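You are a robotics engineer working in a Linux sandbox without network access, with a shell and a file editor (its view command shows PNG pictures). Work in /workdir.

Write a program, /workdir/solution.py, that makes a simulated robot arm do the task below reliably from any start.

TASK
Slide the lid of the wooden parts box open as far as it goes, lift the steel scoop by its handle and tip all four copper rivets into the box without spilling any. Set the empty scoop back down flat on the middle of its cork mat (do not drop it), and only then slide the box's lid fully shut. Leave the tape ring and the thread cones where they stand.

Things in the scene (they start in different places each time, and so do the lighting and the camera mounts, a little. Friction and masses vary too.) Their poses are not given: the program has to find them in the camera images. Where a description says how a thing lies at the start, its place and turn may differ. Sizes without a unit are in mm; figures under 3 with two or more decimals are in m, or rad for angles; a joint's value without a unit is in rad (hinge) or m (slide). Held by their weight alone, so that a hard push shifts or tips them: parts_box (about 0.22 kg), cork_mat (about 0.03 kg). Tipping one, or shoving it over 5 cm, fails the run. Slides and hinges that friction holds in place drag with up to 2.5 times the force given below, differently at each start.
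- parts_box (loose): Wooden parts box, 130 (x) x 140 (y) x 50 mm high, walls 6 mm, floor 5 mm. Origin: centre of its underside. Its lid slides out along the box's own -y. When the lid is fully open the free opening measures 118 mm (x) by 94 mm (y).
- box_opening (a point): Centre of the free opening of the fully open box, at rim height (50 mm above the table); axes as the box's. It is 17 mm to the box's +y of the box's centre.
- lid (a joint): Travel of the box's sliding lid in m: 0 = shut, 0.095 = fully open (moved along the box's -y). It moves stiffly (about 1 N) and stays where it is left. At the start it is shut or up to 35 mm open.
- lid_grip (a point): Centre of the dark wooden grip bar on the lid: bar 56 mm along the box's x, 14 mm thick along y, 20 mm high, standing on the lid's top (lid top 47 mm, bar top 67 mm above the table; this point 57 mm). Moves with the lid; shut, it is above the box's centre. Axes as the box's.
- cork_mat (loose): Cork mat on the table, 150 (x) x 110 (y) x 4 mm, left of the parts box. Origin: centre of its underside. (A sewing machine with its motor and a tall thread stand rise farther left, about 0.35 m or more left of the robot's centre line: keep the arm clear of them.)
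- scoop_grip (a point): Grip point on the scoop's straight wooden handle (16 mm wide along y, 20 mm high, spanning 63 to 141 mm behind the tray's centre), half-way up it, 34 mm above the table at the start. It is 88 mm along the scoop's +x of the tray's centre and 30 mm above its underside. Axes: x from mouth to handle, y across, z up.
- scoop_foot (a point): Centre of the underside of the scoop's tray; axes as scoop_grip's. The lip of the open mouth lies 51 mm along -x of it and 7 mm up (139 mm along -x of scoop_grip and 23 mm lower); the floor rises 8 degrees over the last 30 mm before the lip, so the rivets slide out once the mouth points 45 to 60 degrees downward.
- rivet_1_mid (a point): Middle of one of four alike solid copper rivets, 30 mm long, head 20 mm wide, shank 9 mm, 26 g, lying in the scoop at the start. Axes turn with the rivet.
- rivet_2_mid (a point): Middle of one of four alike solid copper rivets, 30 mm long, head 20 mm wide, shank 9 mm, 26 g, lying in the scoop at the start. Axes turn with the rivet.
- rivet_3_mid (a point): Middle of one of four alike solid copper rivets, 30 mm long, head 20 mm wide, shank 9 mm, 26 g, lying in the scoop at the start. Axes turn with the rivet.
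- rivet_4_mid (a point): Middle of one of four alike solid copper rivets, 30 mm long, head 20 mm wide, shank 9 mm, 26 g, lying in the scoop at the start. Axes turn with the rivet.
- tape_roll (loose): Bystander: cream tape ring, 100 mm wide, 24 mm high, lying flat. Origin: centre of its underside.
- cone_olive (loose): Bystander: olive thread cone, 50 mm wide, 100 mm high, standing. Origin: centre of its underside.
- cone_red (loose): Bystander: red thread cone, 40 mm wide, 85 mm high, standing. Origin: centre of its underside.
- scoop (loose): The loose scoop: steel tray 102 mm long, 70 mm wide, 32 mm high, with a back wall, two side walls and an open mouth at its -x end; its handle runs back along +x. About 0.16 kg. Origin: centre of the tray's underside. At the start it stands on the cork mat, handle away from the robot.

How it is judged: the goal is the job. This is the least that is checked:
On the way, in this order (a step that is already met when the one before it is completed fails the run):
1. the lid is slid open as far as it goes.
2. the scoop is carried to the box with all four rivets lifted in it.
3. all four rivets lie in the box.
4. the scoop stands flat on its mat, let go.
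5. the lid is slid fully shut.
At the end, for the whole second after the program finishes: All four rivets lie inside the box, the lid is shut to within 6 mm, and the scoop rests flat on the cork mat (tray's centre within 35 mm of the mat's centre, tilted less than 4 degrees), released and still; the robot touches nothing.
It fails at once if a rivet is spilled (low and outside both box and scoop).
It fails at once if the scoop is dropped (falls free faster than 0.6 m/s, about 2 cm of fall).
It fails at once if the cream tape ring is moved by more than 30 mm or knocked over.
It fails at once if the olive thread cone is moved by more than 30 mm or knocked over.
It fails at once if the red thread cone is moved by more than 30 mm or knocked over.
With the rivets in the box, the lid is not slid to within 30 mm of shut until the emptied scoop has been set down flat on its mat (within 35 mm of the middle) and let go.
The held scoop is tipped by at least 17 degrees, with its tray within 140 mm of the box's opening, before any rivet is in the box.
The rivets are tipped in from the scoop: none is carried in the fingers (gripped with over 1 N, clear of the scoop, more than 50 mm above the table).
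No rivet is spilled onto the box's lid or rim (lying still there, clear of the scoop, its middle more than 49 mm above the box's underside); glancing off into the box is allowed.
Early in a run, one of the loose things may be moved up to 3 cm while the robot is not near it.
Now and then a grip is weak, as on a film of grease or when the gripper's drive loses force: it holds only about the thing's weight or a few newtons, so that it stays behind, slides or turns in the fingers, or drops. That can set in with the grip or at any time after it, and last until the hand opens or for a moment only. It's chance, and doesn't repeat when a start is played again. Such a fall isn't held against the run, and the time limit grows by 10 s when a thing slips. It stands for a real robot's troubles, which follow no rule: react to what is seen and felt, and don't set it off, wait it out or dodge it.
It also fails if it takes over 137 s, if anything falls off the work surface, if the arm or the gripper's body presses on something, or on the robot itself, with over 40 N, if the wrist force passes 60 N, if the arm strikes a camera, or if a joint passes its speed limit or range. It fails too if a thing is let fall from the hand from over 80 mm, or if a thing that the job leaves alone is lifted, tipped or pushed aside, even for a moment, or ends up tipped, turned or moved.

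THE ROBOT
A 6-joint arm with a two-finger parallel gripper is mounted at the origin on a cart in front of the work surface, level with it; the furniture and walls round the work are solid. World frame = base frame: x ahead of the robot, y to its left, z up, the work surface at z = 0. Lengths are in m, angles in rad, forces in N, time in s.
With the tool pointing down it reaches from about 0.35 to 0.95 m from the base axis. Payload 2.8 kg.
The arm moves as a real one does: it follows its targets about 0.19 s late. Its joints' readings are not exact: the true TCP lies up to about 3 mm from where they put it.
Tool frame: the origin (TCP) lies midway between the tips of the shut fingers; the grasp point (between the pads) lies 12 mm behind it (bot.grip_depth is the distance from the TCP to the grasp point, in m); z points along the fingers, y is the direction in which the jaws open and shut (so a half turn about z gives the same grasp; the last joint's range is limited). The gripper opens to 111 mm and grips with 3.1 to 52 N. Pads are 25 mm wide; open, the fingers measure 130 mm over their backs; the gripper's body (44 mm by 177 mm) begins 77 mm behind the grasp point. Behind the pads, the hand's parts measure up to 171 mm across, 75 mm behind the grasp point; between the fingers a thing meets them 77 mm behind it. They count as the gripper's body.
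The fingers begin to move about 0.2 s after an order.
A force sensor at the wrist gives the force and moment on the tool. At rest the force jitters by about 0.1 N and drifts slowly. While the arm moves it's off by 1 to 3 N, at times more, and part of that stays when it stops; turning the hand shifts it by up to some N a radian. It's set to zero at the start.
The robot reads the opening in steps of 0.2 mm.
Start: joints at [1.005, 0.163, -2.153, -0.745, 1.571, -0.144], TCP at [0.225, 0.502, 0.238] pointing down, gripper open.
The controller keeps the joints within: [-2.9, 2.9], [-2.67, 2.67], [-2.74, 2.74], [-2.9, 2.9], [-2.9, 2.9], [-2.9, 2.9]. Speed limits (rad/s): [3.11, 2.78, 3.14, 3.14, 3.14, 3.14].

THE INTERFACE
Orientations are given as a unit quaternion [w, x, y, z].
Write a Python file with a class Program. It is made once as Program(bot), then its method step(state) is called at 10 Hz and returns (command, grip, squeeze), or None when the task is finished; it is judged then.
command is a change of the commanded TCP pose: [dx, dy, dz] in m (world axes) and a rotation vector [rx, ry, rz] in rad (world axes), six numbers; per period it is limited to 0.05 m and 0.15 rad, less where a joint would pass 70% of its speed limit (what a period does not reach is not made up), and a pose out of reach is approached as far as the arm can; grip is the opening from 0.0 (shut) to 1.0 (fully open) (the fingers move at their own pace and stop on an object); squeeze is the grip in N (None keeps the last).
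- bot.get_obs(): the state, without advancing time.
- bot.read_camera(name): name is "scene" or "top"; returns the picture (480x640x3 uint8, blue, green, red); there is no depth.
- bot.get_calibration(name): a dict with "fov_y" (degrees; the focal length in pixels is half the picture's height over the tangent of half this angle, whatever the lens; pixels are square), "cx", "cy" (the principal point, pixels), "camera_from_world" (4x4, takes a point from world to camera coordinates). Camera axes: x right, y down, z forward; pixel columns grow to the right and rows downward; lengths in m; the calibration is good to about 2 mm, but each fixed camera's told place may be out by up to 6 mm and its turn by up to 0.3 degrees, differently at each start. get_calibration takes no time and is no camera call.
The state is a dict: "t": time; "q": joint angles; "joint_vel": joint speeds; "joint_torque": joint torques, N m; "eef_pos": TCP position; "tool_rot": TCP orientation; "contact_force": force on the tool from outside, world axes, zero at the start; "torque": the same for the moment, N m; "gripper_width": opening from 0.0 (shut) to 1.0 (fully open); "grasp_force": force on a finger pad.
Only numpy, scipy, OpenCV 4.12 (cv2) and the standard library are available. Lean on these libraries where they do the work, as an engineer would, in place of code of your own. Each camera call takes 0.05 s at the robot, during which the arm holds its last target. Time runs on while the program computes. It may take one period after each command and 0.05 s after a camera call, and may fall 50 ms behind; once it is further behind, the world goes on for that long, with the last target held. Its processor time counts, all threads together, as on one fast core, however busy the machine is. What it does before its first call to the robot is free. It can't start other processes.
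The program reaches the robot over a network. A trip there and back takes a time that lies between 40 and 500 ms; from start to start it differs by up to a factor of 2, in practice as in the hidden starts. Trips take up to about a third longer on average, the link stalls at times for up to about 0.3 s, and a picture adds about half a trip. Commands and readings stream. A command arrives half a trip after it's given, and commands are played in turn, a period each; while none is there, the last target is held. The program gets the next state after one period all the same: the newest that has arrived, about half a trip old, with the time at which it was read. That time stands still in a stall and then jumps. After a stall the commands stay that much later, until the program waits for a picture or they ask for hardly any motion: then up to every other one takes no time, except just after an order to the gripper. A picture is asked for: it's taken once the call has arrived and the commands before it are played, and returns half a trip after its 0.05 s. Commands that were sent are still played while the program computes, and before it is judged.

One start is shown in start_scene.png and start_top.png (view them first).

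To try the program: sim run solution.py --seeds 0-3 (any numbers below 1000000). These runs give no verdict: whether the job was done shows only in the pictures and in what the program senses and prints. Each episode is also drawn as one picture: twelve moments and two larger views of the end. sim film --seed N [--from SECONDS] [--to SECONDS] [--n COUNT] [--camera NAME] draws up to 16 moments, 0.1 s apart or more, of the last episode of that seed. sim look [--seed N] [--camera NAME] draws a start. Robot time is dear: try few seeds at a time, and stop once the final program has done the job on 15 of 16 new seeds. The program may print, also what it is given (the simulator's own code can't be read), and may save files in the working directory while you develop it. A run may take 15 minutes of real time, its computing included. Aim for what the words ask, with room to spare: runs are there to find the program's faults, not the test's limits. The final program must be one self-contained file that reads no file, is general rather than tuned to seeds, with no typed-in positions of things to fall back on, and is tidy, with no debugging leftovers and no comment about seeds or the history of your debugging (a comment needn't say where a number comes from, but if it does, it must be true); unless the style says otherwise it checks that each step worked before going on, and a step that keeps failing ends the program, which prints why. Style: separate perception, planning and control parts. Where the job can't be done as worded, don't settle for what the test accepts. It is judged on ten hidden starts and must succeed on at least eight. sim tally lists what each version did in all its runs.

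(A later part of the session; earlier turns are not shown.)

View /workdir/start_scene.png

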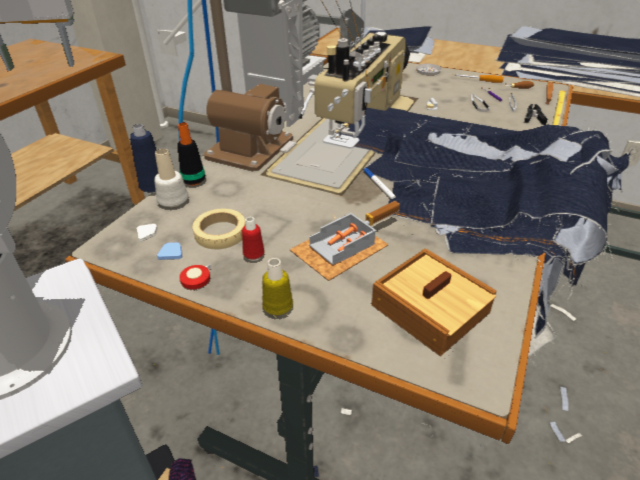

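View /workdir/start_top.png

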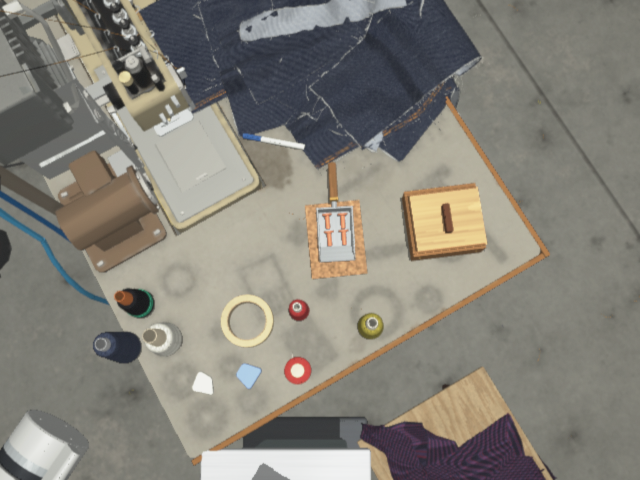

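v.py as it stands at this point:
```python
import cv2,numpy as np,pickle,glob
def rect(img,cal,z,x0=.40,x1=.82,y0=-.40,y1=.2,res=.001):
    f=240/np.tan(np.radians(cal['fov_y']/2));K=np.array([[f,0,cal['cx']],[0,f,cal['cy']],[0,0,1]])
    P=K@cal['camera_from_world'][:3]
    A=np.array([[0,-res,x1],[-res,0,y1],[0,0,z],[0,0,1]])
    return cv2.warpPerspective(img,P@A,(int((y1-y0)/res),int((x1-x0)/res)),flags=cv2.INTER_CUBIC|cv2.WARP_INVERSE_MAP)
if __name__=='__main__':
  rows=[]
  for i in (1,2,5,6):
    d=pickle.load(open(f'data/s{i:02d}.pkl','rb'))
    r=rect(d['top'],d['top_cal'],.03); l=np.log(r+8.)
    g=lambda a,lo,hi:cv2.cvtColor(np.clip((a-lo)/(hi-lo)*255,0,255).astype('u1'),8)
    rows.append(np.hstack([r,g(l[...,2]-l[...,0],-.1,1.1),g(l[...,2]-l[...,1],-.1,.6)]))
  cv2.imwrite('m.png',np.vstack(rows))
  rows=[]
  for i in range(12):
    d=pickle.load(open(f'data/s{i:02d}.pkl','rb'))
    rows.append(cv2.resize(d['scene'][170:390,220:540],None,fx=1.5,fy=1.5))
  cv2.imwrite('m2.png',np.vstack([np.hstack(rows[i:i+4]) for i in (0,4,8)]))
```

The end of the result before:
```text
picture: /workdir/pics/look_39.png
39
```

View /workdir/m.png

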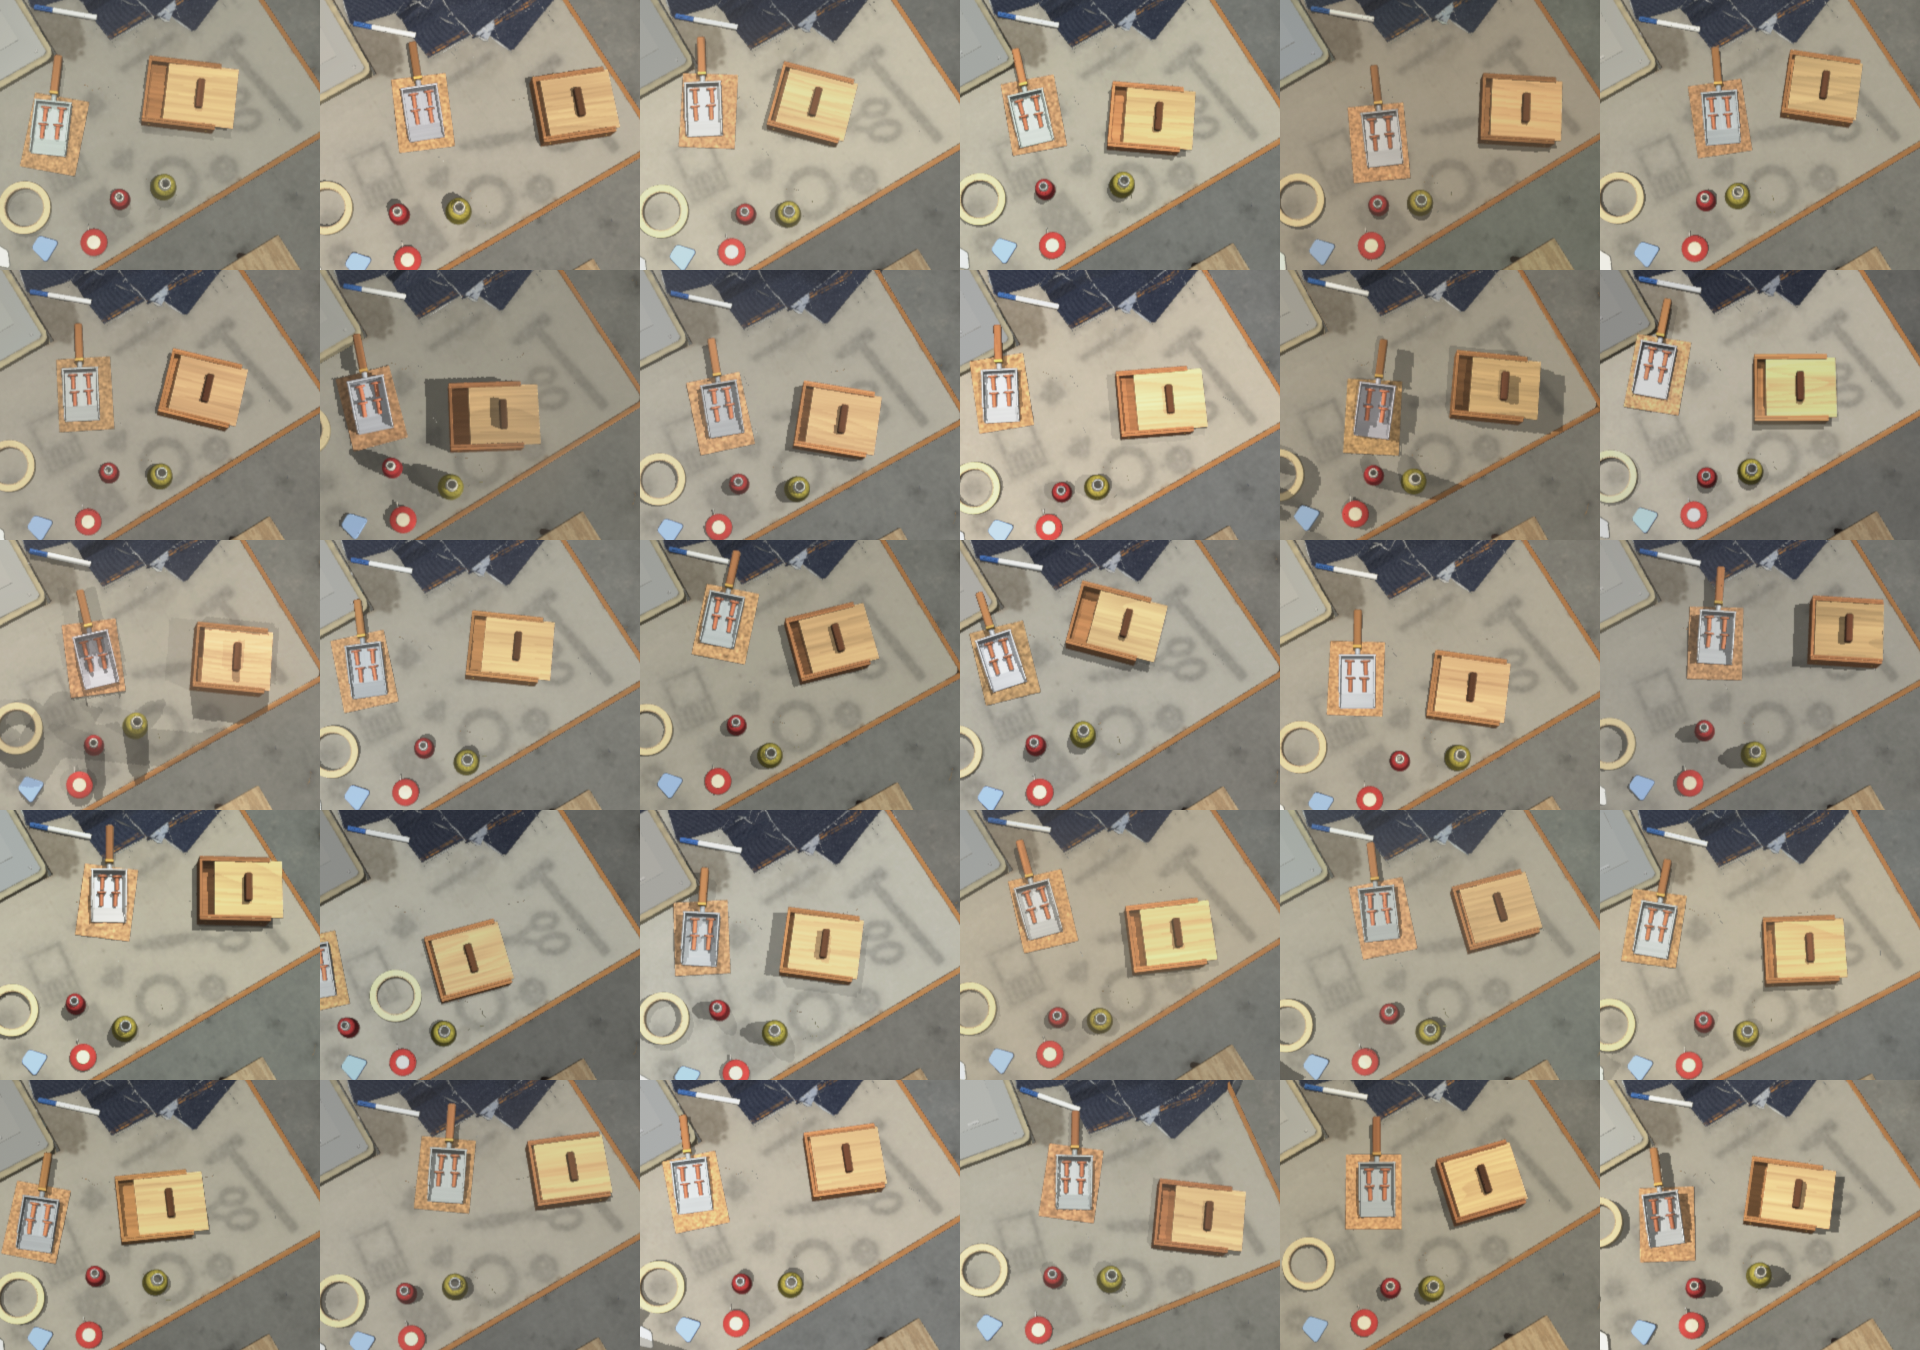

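```bash
cd /workdir; cat > p1_head.py <<'E'
"""Open the parts box, tip the rivets in from the scoop, put the scoop back, shut the box.

Three parts: PERCEPTION fits block models of the things to the pictures, PLANNING turns
their poses into hand poses and routes, CONTROL plays those and checks every step.
Units are m, rad, N and s; poses are 4x4 matrices in the robot's base frame.
"""
from dataclasses import dataclass
from itertools import product

import cv2
import numpy as np
from scipy.ndimage import map_coordinates
from scipy.optimize import least_squares
from scipy.spatial.transform import Rotation

MM = 1e-3
DEG = np.pi / 180


class Failure(Exception):
    """A step that cannot be completed; the message says why."""


def pose(position=(0, 0, 0), yaw=0.0, tilt=0.0, roll=0.0):
    """Pose turned by yaw about z; a positive tilt raises its +x axis."""
    cy, sy, ct, st, cr, sr = (f(a) for a in (yaw, tilt, roll) for f in (np.cos, np.sin))
    frame = np.eye(4)
    frame[:3, :3] = (np.array([[cy, -sy, 0], [sy, cy, 0], [0, 0, 1]])
                     @ np.array([[ct, 0, -st], [0, 1, 0], [st, 0, ct]])
                     @ np.array([[1, 0, 0], [0, cr, -sr], [0, sr, cr]]))
    frame[:3, 3] = position
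    return frame


def transform(frame, points):
    return np.asarray(points) @ frame[:3, :3].T + frame[:3, 3]


def shifted(frame, offset):
    """The pose moved by an offset given in world axes."""
    return pose(offset) @ frame


def yaw_of(frame):
    return np.arctan2(-frame[0, 1], frame[1, 1])


def tilt_of(frame):
    return np.arctan2(frame[2, 0], frame[2, 2])


E
cat > p2_perc.py <<'E'
# ======================================================================================
# THE THINGS
# ======================================================================================

LID_TRAVEL = 95 * MM
RIM_HEIGHT = 50 * MM
LID_TOP = 47 * MM
OPENING_Y = 17 * MM
MAT_TOP = 4 * MM
LIP = np.array([-51, 0, 7]) * MM
RIVETS = 4

# Tint (see View) of each material above that of the bare table.
STEEL, PALE_WOOD, CORK, DARK_WOOD = -0.25, 0.5, 0.8, 1.0


@dataclass
class Block:
    """A cuboid in its thing's frame, given by its extents in mm."""
    x: tuple
    y: tuple
    z: tuple
    tint: float
    slides: bool = False

    def bounds(self, travel=0.0):
        """Lowest and highest corner; a sliding block is moved along -y by the travel."""
        return np.array([self.x, self.y, self.z]).T * MM - [0, travel * self.slides, 0]


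BOX = [Block((-65, -59), (-70, 70), (0, 50), DARK_WOOD),
       Block((59, 65), (-70, 70), (0, 50), DARK_WOOD),
       Block((-59, -54), (-70, 70), (47, 50), DARK_WOOD),
       Block((54, 59), (-70, 70), (47, 50), DARK_WOOD),
       Block((-65, 65), (64, 70), (0, 50), DARK_WOOD),
       Block((-65, 65), (-70, -64), (0, 42), DARK_WOOD),
       Block((-65, 65), (-70, 70), (0, 5), DARK_WOOD),
       Block((-58, 58), (-70, 64), (44, 47), PALE_WOOD, slides=True),
       Block((-28, 28), (-7, 7), (47, 67), DARK_WOOD, slides=True)]
MAT = [Block((-75, 75), (-55, 55), (0, 4), CORK)]
SCOOP = [Block((-21, 51), (-35, 35), (0, 32), STEEL),
         Block((-51, -21), (-35, 35), (4, 7), STEEL),
         Block((-51, -21), (-35, -33), (4, 26), STEEL),
         Block((-51, -21), (33, 35), (4, 26), STEEL),
         Block((51, 63), (-5, 5), (24, 32), STEEL),
         Block((63, 141), (-8, 8), (20, 40), DARK_WOOD)]


@dataclass
class Thing:
    """A block model at a pose; quality is the share of its outline seen in the picture."""
    blocks: list
    frame: np.ndarray
    travel: float = 0.0
    quality: float = 0.0


# ======================================================================================
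# PERCEPTION
# ======================================================================================

class View:
    """One picture with its calibration.

    Its tint, log(R * R / (G * B)), does not change in shadows: it is high on wood, cork
    and copper, and low on steel.
    """

    def __init__(self, image, calibration):
        self.image = image
        focal = image.shape[0] / 2 / np.tan(calibration["fov_y"] * DEG / 2)
        lens = np.array([[focal, 0, calibration["cx"]], [0, focal, calibration["cy"]], [0, 0, 1]])
        camera_from_world = np.asarray(calibration["camera_from_world"])
        self.matrix = lens @ camera_from_world[:3]
        self.centre = np.linalg.inv(camera_from_world)[:3, 3]
        self.log = np.log(image.astype(np.float32) + 8)
        # Most of the picture is grey, so its median colour is that of the light.
        self.log -= np.median((self.log - self.log[..., 1:2])[::4, ::4], axis=(0, 1))
        self.tint = 2 * self.log[..., 2] - self.log[..., 1] - self.log[..., 0]

    def project(self, points):
        pixels = points @ self.matrix[:, :3].T + self.matrix[:, 3]
        return pixels[..., :2] / pixels[..., 2:]

    def rays(self, pixels):
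        """Unit world directions through the pixels."""
        rays = np.column_stack([pixels, np.ones(len(pixels))]) @ np.linalg.inv(self.matrix[:, :3]).T
        return rays / np.linalg.norm(rays, axis=1, keepdims=True)

    def tint_at(self, pixels):
        return map_coordinates(self.tint, [pixels[..., 1], pixels[..., 0]], order=1, mode="nearest")

    def plan_view(self, layer, frame, size, cell):
        """An image layer resampled on the frame's xy plane: rows run along x, columns along y."""
        rows, columns = (int(round(side / cell)) for side in size)
        grid = np.array([[0, cell, -size[0] / 2], [cell, 0, -size[1] / 2], [0, 0, 0], [0, 0, 1]])
        return cv2.warpPerspective(layer, self.matrix @ frame @ grid, (columns, rows),
                                   flags=cv2.INTER_LINEAR | cv2.WARP_INVERSE_MAP)


def cast_rays(view, rays, things):
    """Distance to, and tint of, the first block on each ray (inf and 0 for the table)."""
    depth, tint = np.full(len(rays), np.inf), np.zeros(len(rays))
    for thing in things:
        origin = transform(np.linalg.inv(thing.frame), view.centre)
        slopes = 1 / (rays @ thing.frame[:3, :3] + 1e-12).T
        for block in thing.blocks:
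            low, high = (block.bounds(thing.travel) - origin)[..., None] * slopes
            enter, leave = np.minimum(low, high).max(axis=0), np.maximum(low, high).min(axis=0)
            hit = (enter < leave) & (enter < depth)
            depth[hit], tint[hit] = enter[hit], block.tint
    return depth, tint


class Outline:
    """Points on the visible edges of a thing across which the tint changes."""

    SPACING = 5 * MM

    def __init__(self, view, thing, others=()):
        points, tangents, slides = [], [], []
        for block, axis, i, j in product(thing.blocks, range(3), range(2), range(2)):
            bounds = block.bounds(thing.travel)
            count = int((bounds[1, axis] - bounds[0, axis]) / self.SPACING)
            if count < 2:
                continue
            edge = np.empty((count, 3))
            edge[:, axis] = np.linspace(*bounds[:, axis], count + 2)[1:-1]
            edge[:, axis - 1], edge[:, axis - 2] = bounds[i, axis - 1], bounds[j, axis - 2]
            points.append(edge)
            tangents += [np.eye(3)[axis]] * count
            slides += [block.slides] * count
        points, slides = np.vstack(points), np.array(slides)
        world = transform(thing.frame, points)
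        pixels = view.project(world)
        along = view.project(transform(thing.frame, points + MM * np.array(tangents))) - pixels
        normals = along[:, ::-1] * [1, -1] / np.linalg.norm(along, axis=1, keepdims=True)
        sides = np.vstack([pixels + 0.05 * normals, pixels - 0.05 * normals])
        depth, tint = (a.reshape(2, -1) for a in cast_rays(view, view.rays(sides), [thing, *others]))
        step = tint[0] - tint[1]
        seen = depth.min(axis=0) > np.linalg.norm(world - view.centre, axis=1) - 2 * MM
        keep = seen & (np.abs(step) > 0.15)
        self.view, self.normals, self.step = view, normals[keep], step[keep]
        self.slide = np.outer(slides[keep], [0, -1, 0])
        self.points = points[keep] - thing.travel * self.slide

    def pixels(self, frame, travel):
        return self.view.project(transform(frame, self.points + travel * self.slide))

    def agreement(self, frame, travel, reach=1.5):
        """Per point: the tint step in the picture over the expected one, within -1 to 1."""
        pixels, side = self.pixels(frame, travel), reach * self.normals
        step = self.view.tint_at(pixels + side) - self.view.tint_at(pixels - side)
        return np.clip(step / self.step, -1, 1)

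    def match(self, frame, travel, reach):
        """The picture's edge nearest each point, within a reach in pixels, and its weight."""
        pixels = self.pixels(frame, travel)
        offsets = np.arange(-reach, reach + 0.01, 0.25)
        line = pixels[:, None] + offsets[:, None] * self.normals[:, None]
        side = 0.75 * self.normals[:, None]
        rise = (self.view.tint_at(line + side) - self.view.tint_at(line - side)) / self.step[:, None]
        best = np.argmax(rise * (1 - 0.4 * (offsets / reach) ** 2), axis=1)
        peak = np.clip(rise, 0, None) ** 2 * (np.abs(offsets - offsets[best, None]) <= 1) + 1e-9
        found = (peak * offsets).sum(axis=1) / peak.sum(axis=1)
        weight = np.clip(4 * rise[np.arange(len(best)), best] - 0.8, 0, 1)
        return pixels + found[:, None] * self.normals, weight


FLAT = (0, 1, 5)
FLAT_AND_LID = (0, 1, 5, 6)
FREE = (0, 1, 2, 3, 4, 5)


def refine(views, thing, freedoms, others=()):
    """Fit the thing's outline to the pictures.

    The freedoms index [shift x, y, z, turn x, y, z, lid travel], in the thing's own axes.
    """
    def moved(values):
        change = np.zeros(7)
        change[list(freedoms)] = values
        step = pose(change[:3] * MM, change[5] * DEG, -change[4] * DEG, change[3] * DEG)
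        return thing.frame @ step, thing.travel + change[6] * MM

    def misfit(values):
        return np.concatenate([weight * ((outline.pixels(*moved(values)) - edge) * outline.normals).sum(axis=1)
                               for outline, (edge, weight) in zip(outlines, matches)] + [0.02 * values])

    for reach in (5, 3, 2):
        outlines = [Outline(view, thing, others) for view in views]
        matches = [outline.match(thing.frame, thing.travel, reach) for outline in outlines]
        fit = least_squares(misfit, np.zeros(len(freedoms)), loss="soft_l1", f_scale=0.4, max_nfev=8)
        thing = Thing(thing.blocks, *moved(fit.x))
    agreement = np.concatenate([outline.agreement(thing.frame, thing.travel) for outline in outlines])
    thing.quality = np.mean(agreement > 0.35)
    return thing


def search_table(view, patches, height, centre, size):
    """Best place and turn of a pattern of coloured and grey rectangles on a level plane.

    Each patch is (x extent, y extent, weight) in mm; positive weights want wood or cork.
    """
    cell, half = 3 * MM, 52
    size = np.add(size, 2 * half * cell)
    plan = view.plan_view(view.tint, pose((*centre, height)), size, cell)
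    plan = np.clip(plan / 0.45, -0.5, 1)
    pattern = np.zeros((2 * half + 1, 2 * half + 1), np.float32)
    for x, y, weight in patches:
        rows, columns = (slice(*np.round(np.array(side) * MM / cell + half + 0.5).astype(int)) for side in (x, y))
        pattern[rows, columns] += weight / pattern[rows, columns].size
    best = (-np.inf,)
    for yaw in np.arange(-45, 46, 5):
        turned = cv2.warpAffine(pattern, cv2.getRotationMatrix2D((half, half), yaw, 1), pattern.shape)
        _, score, _, (column, row) = cv2.minMaxLoc(cv2.matchTemplate(plan, turned, cv2.TM_CCORR))
        best = max(best, (score, row, column, yaw))
    return centre + (np.array(best[1:3]) + half) * cell - size / 2, best[3] * DEG


WORK_CENTRE, WORK_SIZE = np.array([0.6, -0.05]), (0.42, 0.75)
BOX_PATCHES = [((-66, 66), (-70, 70), 3), ((-81, -69), (-70, 70), -1),
               ((66, 78), (-70, 70), -1), ((-66, 66), (72, 84), -1)]
MAT_PATCHES = [((-75, 75), (-54, -45), 1), ((-75, 75), (45, 54), 1), ((-75, -66), (-54, 54), 1),
               ((66, 75), (-54, 54), 1), ((-75, 75), (-66, -57), -1), ((-75, 75), (57, 66), -1),
               ((-87, -78), (-54, 54), -1), ((78, 87), (-54, 54), -1)]
SCOOP_PATCHES = [((66, 141), (-7, 7), 2), ((84, 141), (-21, -12), -1), ((84, 141), (12, 21), -1),
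                 ((144, 153), (-9, 9), -0.5), ((-54, -24), (-33, 33), -1), ((-54, 51), (-36, -27), -1),
                 ((-54, 51), (27, 36), -1), ((42, 51), (-33, 33), -0.5)]


def find_lid(view, box, others=()):
    """The box as seen from near its known pose, with the lid anywhere along its travel."""
    outline = Outline(view, Thing(BOX[-2:], box.frame, box.travel), [Thing(BOX[:-2], box.frame), *others])
    outline_steps = np.arange(-3 * MM, LID_TRAVEL + 4 * MM, 2 * MM)
    travel = max(outline_steps, key=lambda t: outline.agreement(box.frame, t, 2).sum())
    return refine([view], Thing(BOX, box.frame, travel), FLAT_AND_LID, others)


def find_box(top):
    place, yaw = search_table(top, BOX_PATCHES, RIM_HEIGHT, WORK_CENTRE, WORK_SIZE)
    body = refine([top], Thing(BOX, pose((*place, 0), yaw), LID_TRAVEL / 2), FLAT)
    return find_lid(top, body)


def find_mat(top):
    place, yaw = search_table(top, MAT_PATCHES, MAT_TOP, WORK_CENTRE, WORK_SIZE)
    return refine([top], Thing(MAT, pose((*place, 0), yaw)), FLAT)


def find_scoop(top, near, others):
    """The scoop standing flat within a few cm of a point."""
    place, yaw = search_table(top, SCOOP_PATCHES, 36 * MM, near, (0.14, 0.14))
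    return refine([top], Thing(SCOOP, pose((*place, MAT_TOP), yaw)), FLAT, others)


E
cat > t1.py <<'E'
exec(open('p1_head.py').read()+open('p2_perc.py').read())
import pickle,time,glob
def draw(v,things,k=4):
    im=cv2.resize(v.image,None,fx=k,fy=k,interpolation=cv2.INTER_CUBIC)
    for t in things:
        o=Outline(v,t,[u for u in things if u is not t])
        for p,a in zip(o.pixels(t.frame,t.travel),o.agreement(t.frame,t.travel)):
            cv2.circle(im,tuple(int(round((c+.5)*k-.5)) for c in p),1,(0,255,0) if a>.35 else (255,0,255),-1)
    return im
f=lambda t:f"{t.frame[0,3]*1e3:6.1f} {t.frame[1,3]*1e3:6.1f} {yaw_of(t.frame)/DEG:5.1f} s{t.travel*1e3:5.1f} q{t.quality:.2f}"
if __name__=='__main__':
  for i in range(12):
    d=pickle.load(open(f'data/s{i:02d}.pkl','rb'))
    t0=time.process_time()
    top=View(d['top'],d['top_cal']);sc=View(d['scene'],d['scene_cal'])
    b=find_box(top);m=find_mat(top);s=find_scoop(top,m.frame[:2,3],[m])
    t1=time.process_time()
    b2=refine([sc],refine([sc],b,FLAT),FLAT_AND_LID); s2=refine([sc],refine([sc],s,FLAT,[m]),FLAT,[m])
    print(i,f(b),'|',f(m),'|',f(s),round(t1-t0,2));print(' ',f(b2),'|',' '*30,'|',f(s2))
    if i==2: cv2.imwrite('m.png',np.vstack([draw(top,[b,m,s],6)[900:1800,1320:2880],draw(sc,[b2,s2],6)[1080:2040,1380:2940]]))
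E
python3 t1.py
```

View /workdir/m.png

```text
0  568.4 -259.5   3.9 s 14.5 q0.95 |  552.9  -20.6  -5.6 s  0.0 q0.97 |  559.3  -27.9 -10.4 s  0.0 q0.97 0.11
   566.0 -258.0   3.9 s 15.9 q0.95 |                                |  557.2  -25.5  -9.5 s  0.0 q0.95
1  555.2 -242.7  15.4 s  4.4 q0.94 |  546.4  -35.9  -0.9 s  0.0 q0.96 |  546.2  -43.3  -0.6 s  0.0 q0.95 0.11
   560.5 -249.7  15.6 s  6.5 q0.98 |                                |  552.5  -51.2   0.8 s  0.0 q0.93
2  550.2 -206.4 -10.0 s 26.7 q0.98 |  502.4   24.8   0.4 s  0.0 q0.95 |  509.8   30.5   6.8 s  0.0 q0.97 0.11
   541.6 -203.7 -10.2 s 27.1 q0.95 |                                |  501.2   32.2   8.4 s  0.0 q0.96
3  692.1   24.6 -58.4 s -9.3 q0.08 |  525.5   40.5 -10.6 s  0.0 q0.94 |  517.5   51.0 -13.8 s  0.0 q0.95 0.11
   656.1   -5.7 -56.3 s-63.9 q0.24 |                                |  519.0   51.7 -12.7 s  0.0 q0.91
4  518.9 -261.4 -14.8 s 15.1 q0.99 |  489.7  -26.4  -7.2 s  0.0 q0.97 |  496.5  -26.5  -7.4 s  0.0 q0.98 0.11
   522.4 -264.0 -14.5 s 12.9 q1.00 |                                |  498.4  -25.3  -6.0 s  0.0 q0.96
5  602.2 -322.7   2.9 s  0.1 q0.99 |  619.7  -57.1  -7.3 s  0.0 q0.96 |  623.1  -63.3  -7.0 s  0.0 q0.97 0.1
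   600.4 -314.8   3.3 s  1.8 q0.99 |                                |  620.2  -59.5  -6.0 s  0.0 q0.95
6  596.1 -274.4  -9.6 s 20.7 q0.92 |  572.8  -33.2   9.9 s  0.0 q0.96 |  577.9  -32.7   6.9 s  0.0 q0.95 0.1
   589.7 -274.3 -10.0 s 22.7 q0.99 |                                |  572.6  -34.4   7.8 s  0.0 q0.91
7  694.4   17.2 -40.5 s 42.3 q0.11 |  707.5   13.6  33.0 s  0.0 q0.29 |  762.2  -58.4  33.9 s  0.0 q0.40 0.11
   698.3   21.4 -52.3 s 55.0 q0.20 |                                |  767.7  -66.0  28.1 s  0.0 q0.31
8  583.8 -305.5  -8.6 s 28.3 q0.85 |  520.1  -19.6  -7.3 s  0.0 q0.95 |  512.9  -19.6  -5.2 s  0.0 q0.92 0.1
   587.4 -298.0  -8.6 s 30.5 q1.00 |                                |  515.9  -12.6  -4.2 s  0.0 q0.87
9  554.2 -184.1 -10.6 s 18.2 q0.98 |  535.7   37.3  -6.2 s  0.0 q0.96 |  538.1   31.6  -6.6 s  0.0 q0.98 0.11
   546.4 -180.3 -10.7 s 20.1 q0.98 |                                |  530.3   37.1  -5.5 s  0.0 q0.91
10  553.0 -306.4 -16.3 s 31.9 q0.97 |  570.9  -32.9  -8.1 s  0.0 q0.97 |  579.4  -31.3  -7.9 s  0.0 q0.98 0.1
   554.1 -310.1 -16.5 s 29.6 q0.94 |                                |  580.0  -34.6  -7.1 s  0.0 q0.98
11  552.1 -229.4 -12.3 s 13.8 q0.93 |  513.0   15.9  10.1 s  0.0 q0.97 |  509.6   23.4   7.4 s  0.0 q0.95 0.1
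   556.8 -228.0 -12.4 s 12.0 q1.00 |                                |  515.0   28.8   9.1 s  0.0 q0.92
```

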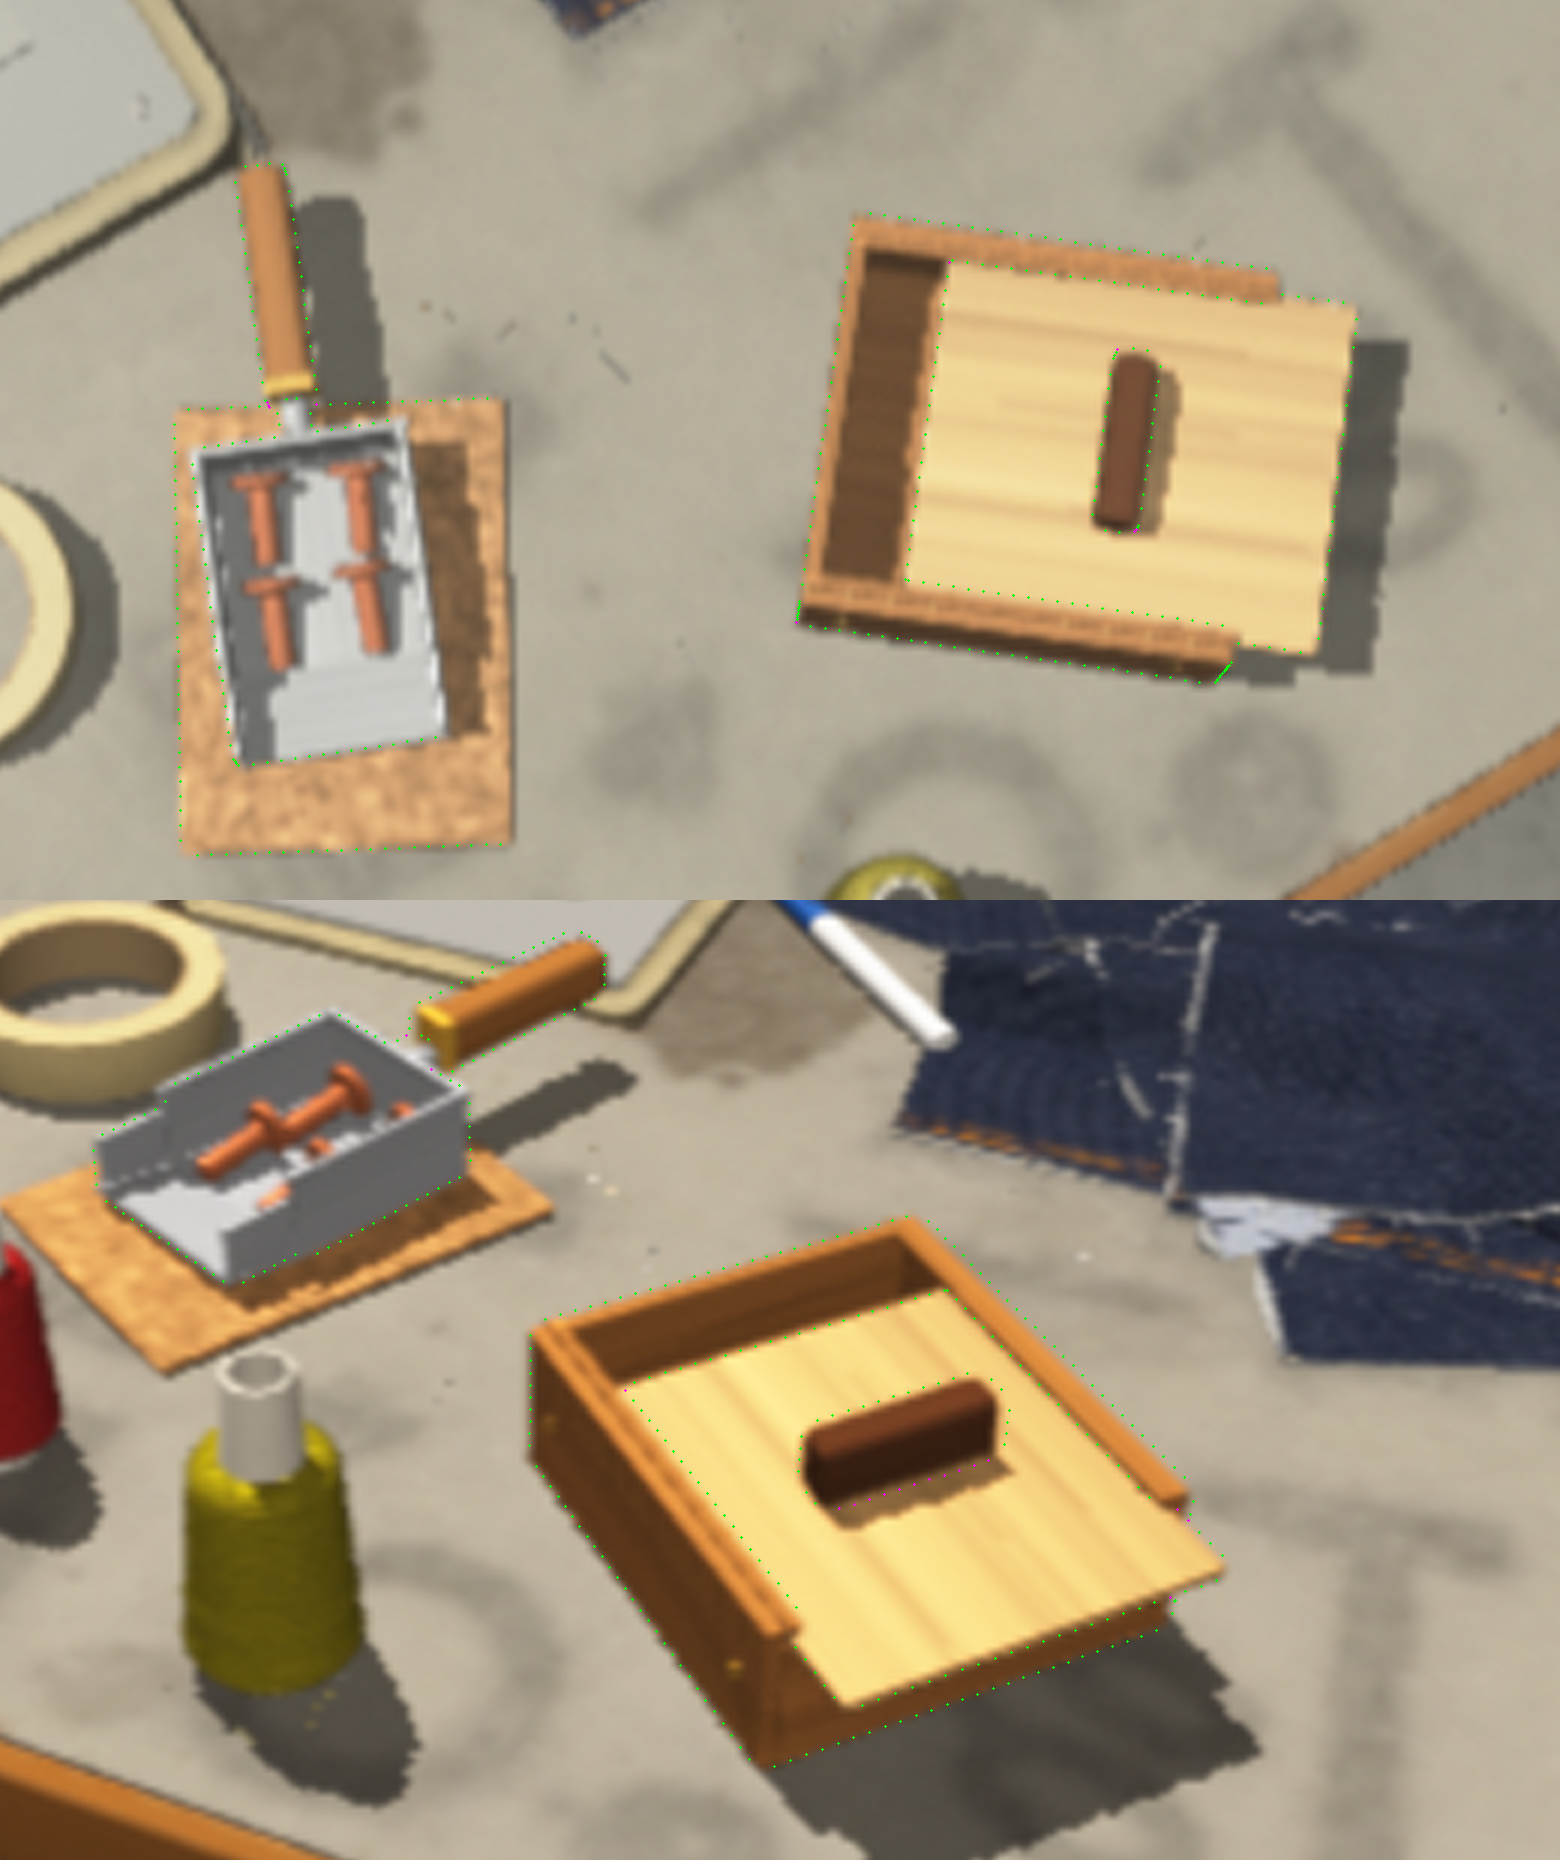

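```bash
cd /workdir; python3 - <<'E'
s=open('p2_perc.py').read()
s=s.replace('''        self.log = np.log(image.astype(np.float32) + 8)
        # Most of the picture is grey, so its median colour is that of the light.
        self.log -= np.median((self.log - self.log[..., 1:2])[::4, ::4], axis=(0, 1))
''','''        self.log = np.log(image.astype(np.float32) + 8)
        # White balance: most of the work area is bare table.
        table = self.plan_view(self.log, pose((*WORK_CENTRE, 0)), (0.25, 0.6), 5 * MM)
        self.log -= np.median(table - table[..., 1:2], axis=(0, 1))
''')
s=s.replace("WORK_CENTRE, WORK_SIZE = np.array([0.6, -0.05]), (0.42, 0.75)\n","")
s=s.replace("class View:","WORK_CENTRE, WORK_SIZE = np.array([0.55, -0.05]), (0.42, 0.75)   # the area that is searched\n\n\nclass View:")
s=s.replace("np.clip(plan / 0.45, -0.5, 1)","np.clip(plan / 0.35, -0.15, 1)")
s=s.replace("STEEL, PALE_WOOD, CORK, DARK_WOOD = -0.25, 0.5, 0.8, 1.0","STEEL, PALE_WOOD, CORK, DARK_WOOD = -0.25, 0.5, 0.8, 1.0")
open('p2_perc.py','w').write(s)
E
python3 t1.py; cat > t2.py <<'E'
from t1 import *
from collections import defaultdict
R=defaultdict(list); ims=[]
for i in range(12):
    d=pickle.load(open(f'data/s{i:02d}.pkl','rb'))
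    top=View(d['top'],d['top_cal']);sc=View(d['scene'],d['scene_cal'])
    b=find_box(top);b2=refine([sc],refine([sc],b,FLAT),FLAT_AND_LID);b3=refine([sc],b2,FLAT_AND_LID)
    print(round(b.travel*1e3,1),round(refine([top],b,FLAT_AND_LID).travel*1e3,1),round(b2.travel*1e3,1),round(b3.travel*1e3,1))
    for n,v,t in(('top',top,b),('sc',sc,b3)):
        o=Outline(v,t);e,w=o.match(t.frame,t.travel,3);px=o.pixels(t.frame,t.travel)
        dy=((v.project(transform(t.frame,o.points+t.travel*o.slide+[0,1e-3,0]))-px)*o.normals).sum(1)
        r=((e-px)*o.normals).sum(1)
        for p,rr,dd,ww in zip(o.points,r,dy,w):
            if abs(dd)>.25 and ww>.5:R[n,round(p[1]*1e3),round(p[2]*1e3)].append(rr/dd)
    l=top.plan_view(top.log,pose((.5,0,.04)),(.4,.7),.002)
    ims.append(np.hstack([np.clip((l[...,2]-l[...,1])*200+50,0,255),np.clip((l[...,1]-l[...,0])*200+50,0,255)]).astype('u1'))
for k in sorted(R):
    if len(R[k])>40:print(k,len(R[k]),np.round([np.median(R[k]),np.std(R[k])],2))
cv2.imwrite('m.png',np.vstack([np.hstack(ims[i:i+2]) for i in range(0,12,2)]))
E
python3 t2.py
```

View /workdir/m.png

```text
0  568.4 -259.5   3.9 s 14.5 q0.95 |  552.9  -20.6  -5.6 s  0.0 q0.97 |  559.3  -27.8 -10.4 s  0.0 q0.97 0.14
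   566.0 -258.0   3.9 s 15.9 q0.95 |                                |  557.2  -25.5  -9.5 s  0.0 q0.95
1  555.2 -242.7  15.4 s  4.4 q0.94 |  546.4  -35.9  -0.9 s  0.0 q0.96 |  546.2  -43.3  -0.6 s  0.0 q0.95 0.12
   560.5 -249.7  15.6 s  6.5 q0.98 |                                |  552.5  -51.2   0.8 s  0.0 q0.93
2  550.2 -206.4 -10.0 s 26.7 q0.98 |  502.4   24.7   0.4 s  0.0 q0.95 |  509.8   30.5   6.8 s  0.0 q0.97 0.13
   541.6 -203.7 -10.2 s 27.1 q0.95 |                                |  501.2   32.2   8.4 s  0.0 q0.96
3  589.6 -174.6  -7.8 s 29.8 q0.94 |  525.5   40.5 -10.6 s  0.0 q0.94 |  517.5   51.0 -13.8 s  0.0 q0.95 0.15
   593.0 -172.8  -7.7 s 30.6 q0.99 |                                |  519.0   51.7 -12.7 s  0.0 q0.91
4  518.9 -261.5 -14.8 s 15.1 q0.99 |  489.7  -26.4  -7.2 s  0.0 q0.97 |  496.5  -26.5  -7.4 s  0.0 q0.98 0.14
   522.4 -264.0 -14.5 s 12.9 q1.00 |                                |  498.4  -25.3  -6.0 s  0.0 q0.96
5  602.2 -322.7   2.9 s  0.2 q0.99 |  619.7  -57.1  -7.3 s  0.0 q0.96 |  623.1  -63.3  -7.0 s  0.0 q0.97 0.14
   600.4 -314.8   3.3 s  1.8 q0.99 |                                |  620.2  -59.5  -6.0 s  0.0 q0.95
6  596.1 -274.4  -9.6 s 20.7 q0.92 |  572.8  -33.2   9.9 s  0.0 q0.96 |  577.9  -32.7   6.9 s  0.0 q0.95 0.14
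   589.7 -274.3 -10.0 s 22.7 q0.99 |                                |  572.6  -34.4   7.8 s  0.0 q0.91
7  538.1 -241.2  -6.8 s 20.6 q0.93 |  556.6  -10.0   1.5 s  0.0 q0.95 |  557.2   -6.5   3.1 s  0.0 q0.95 0.14
   543.4 -240.1  -6.6 s 18.9 q0.99 |                                |  561.7   -4.8   4.7 s  0.0 q0.99
8  583.8 -305.5  -8.6 s 28.3 q0.85 |  520.1  -19.6  -7.3 s  0.0 q0.95 |  512.9  -19.6  -5.2 s  0.0 q0.92 0.14
   587.4 -298.0  -8.6 s 30.5 q1.00 |                                |  515.9  -12.6  -4.2 s  0.0 q0.87
9  554.2 -184.1 -10.6 s 18.2 q0.98 |  535.7   37.3  -6.2 s  0.0 q0.96 |  538.1   31.6  -6.6 s  0.0 q0.98 0.13
   546.4 -180.3 -10.7 s 20.1 q0.98 |                                |  530.3   37.1  -5.5 s  0.0 q0.91
10  553.0 -306.4 -16.3 s 31.9 q0.97 |  570.9  -32.9  -8.1 s  0.0 q0.97 |  579.4  -31.3  -7.9 s  0.0 q0.98 0.12
   554.1 -310.1 -16.5 s 29.6 q0.94 |                                |  580.0  -34.6  -7.1 s  0.0 q0.98
11  552.1 -229.4 -12.3 s 13.8 q0.93 |  513.0   15.9  10.1 s  0.0 q0.97 |  509.6   23.4   7.4 s  0.0 q0.95 0.12
   556.8 -228.0 -12.4 s 12.0 q1.00 |                                |  515.0   28.8   9.1 s  0.0 q0.92
14.5 14.5 15.9 15.9
4.4 4.4 6.5 6.5
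26.7 26.7 27.1 27.1
29.8 29.8 30.6 30.6
15.1 15.0 12.9 12.9
0.2 0.2 1.8 1.8
20.7 20.7 22.7 22.7
20.6 20.6 18.9 18.9
28.3 28.3 30.5 30.5
18.2 18.2 20.1 20.1
31.9 31.9 29.6 29.5
13.8 13.8 12.0 12.0
('sc', -70, 0) 546 [0.27 0.39]
('sc', -70, 44) 272 [0.14 1.14]
('sc', -7, 47) 117 [0.43 1.58]
('sc', 7, 67) 132 [-1.58  0.61]
('sc', 64, 47) 264 [0.   0.77]
('sc', 70, 50) 312 [-1.15  0.95]
('top', -70, 47) 250 [-0.28  0.41]
('top', -7, 67) 124 [1.52 0.43]
('top', 7, 47) 111 [-2.27  1.07]
('top', 64, 44) 146 [0.29 0.47]
('top', 64, 47) 77 [0.3  0.46]
('top', 70, 0) 256 [-0.07  0.28]
('top', 70, 50) 78 [0.01 0.18]
```

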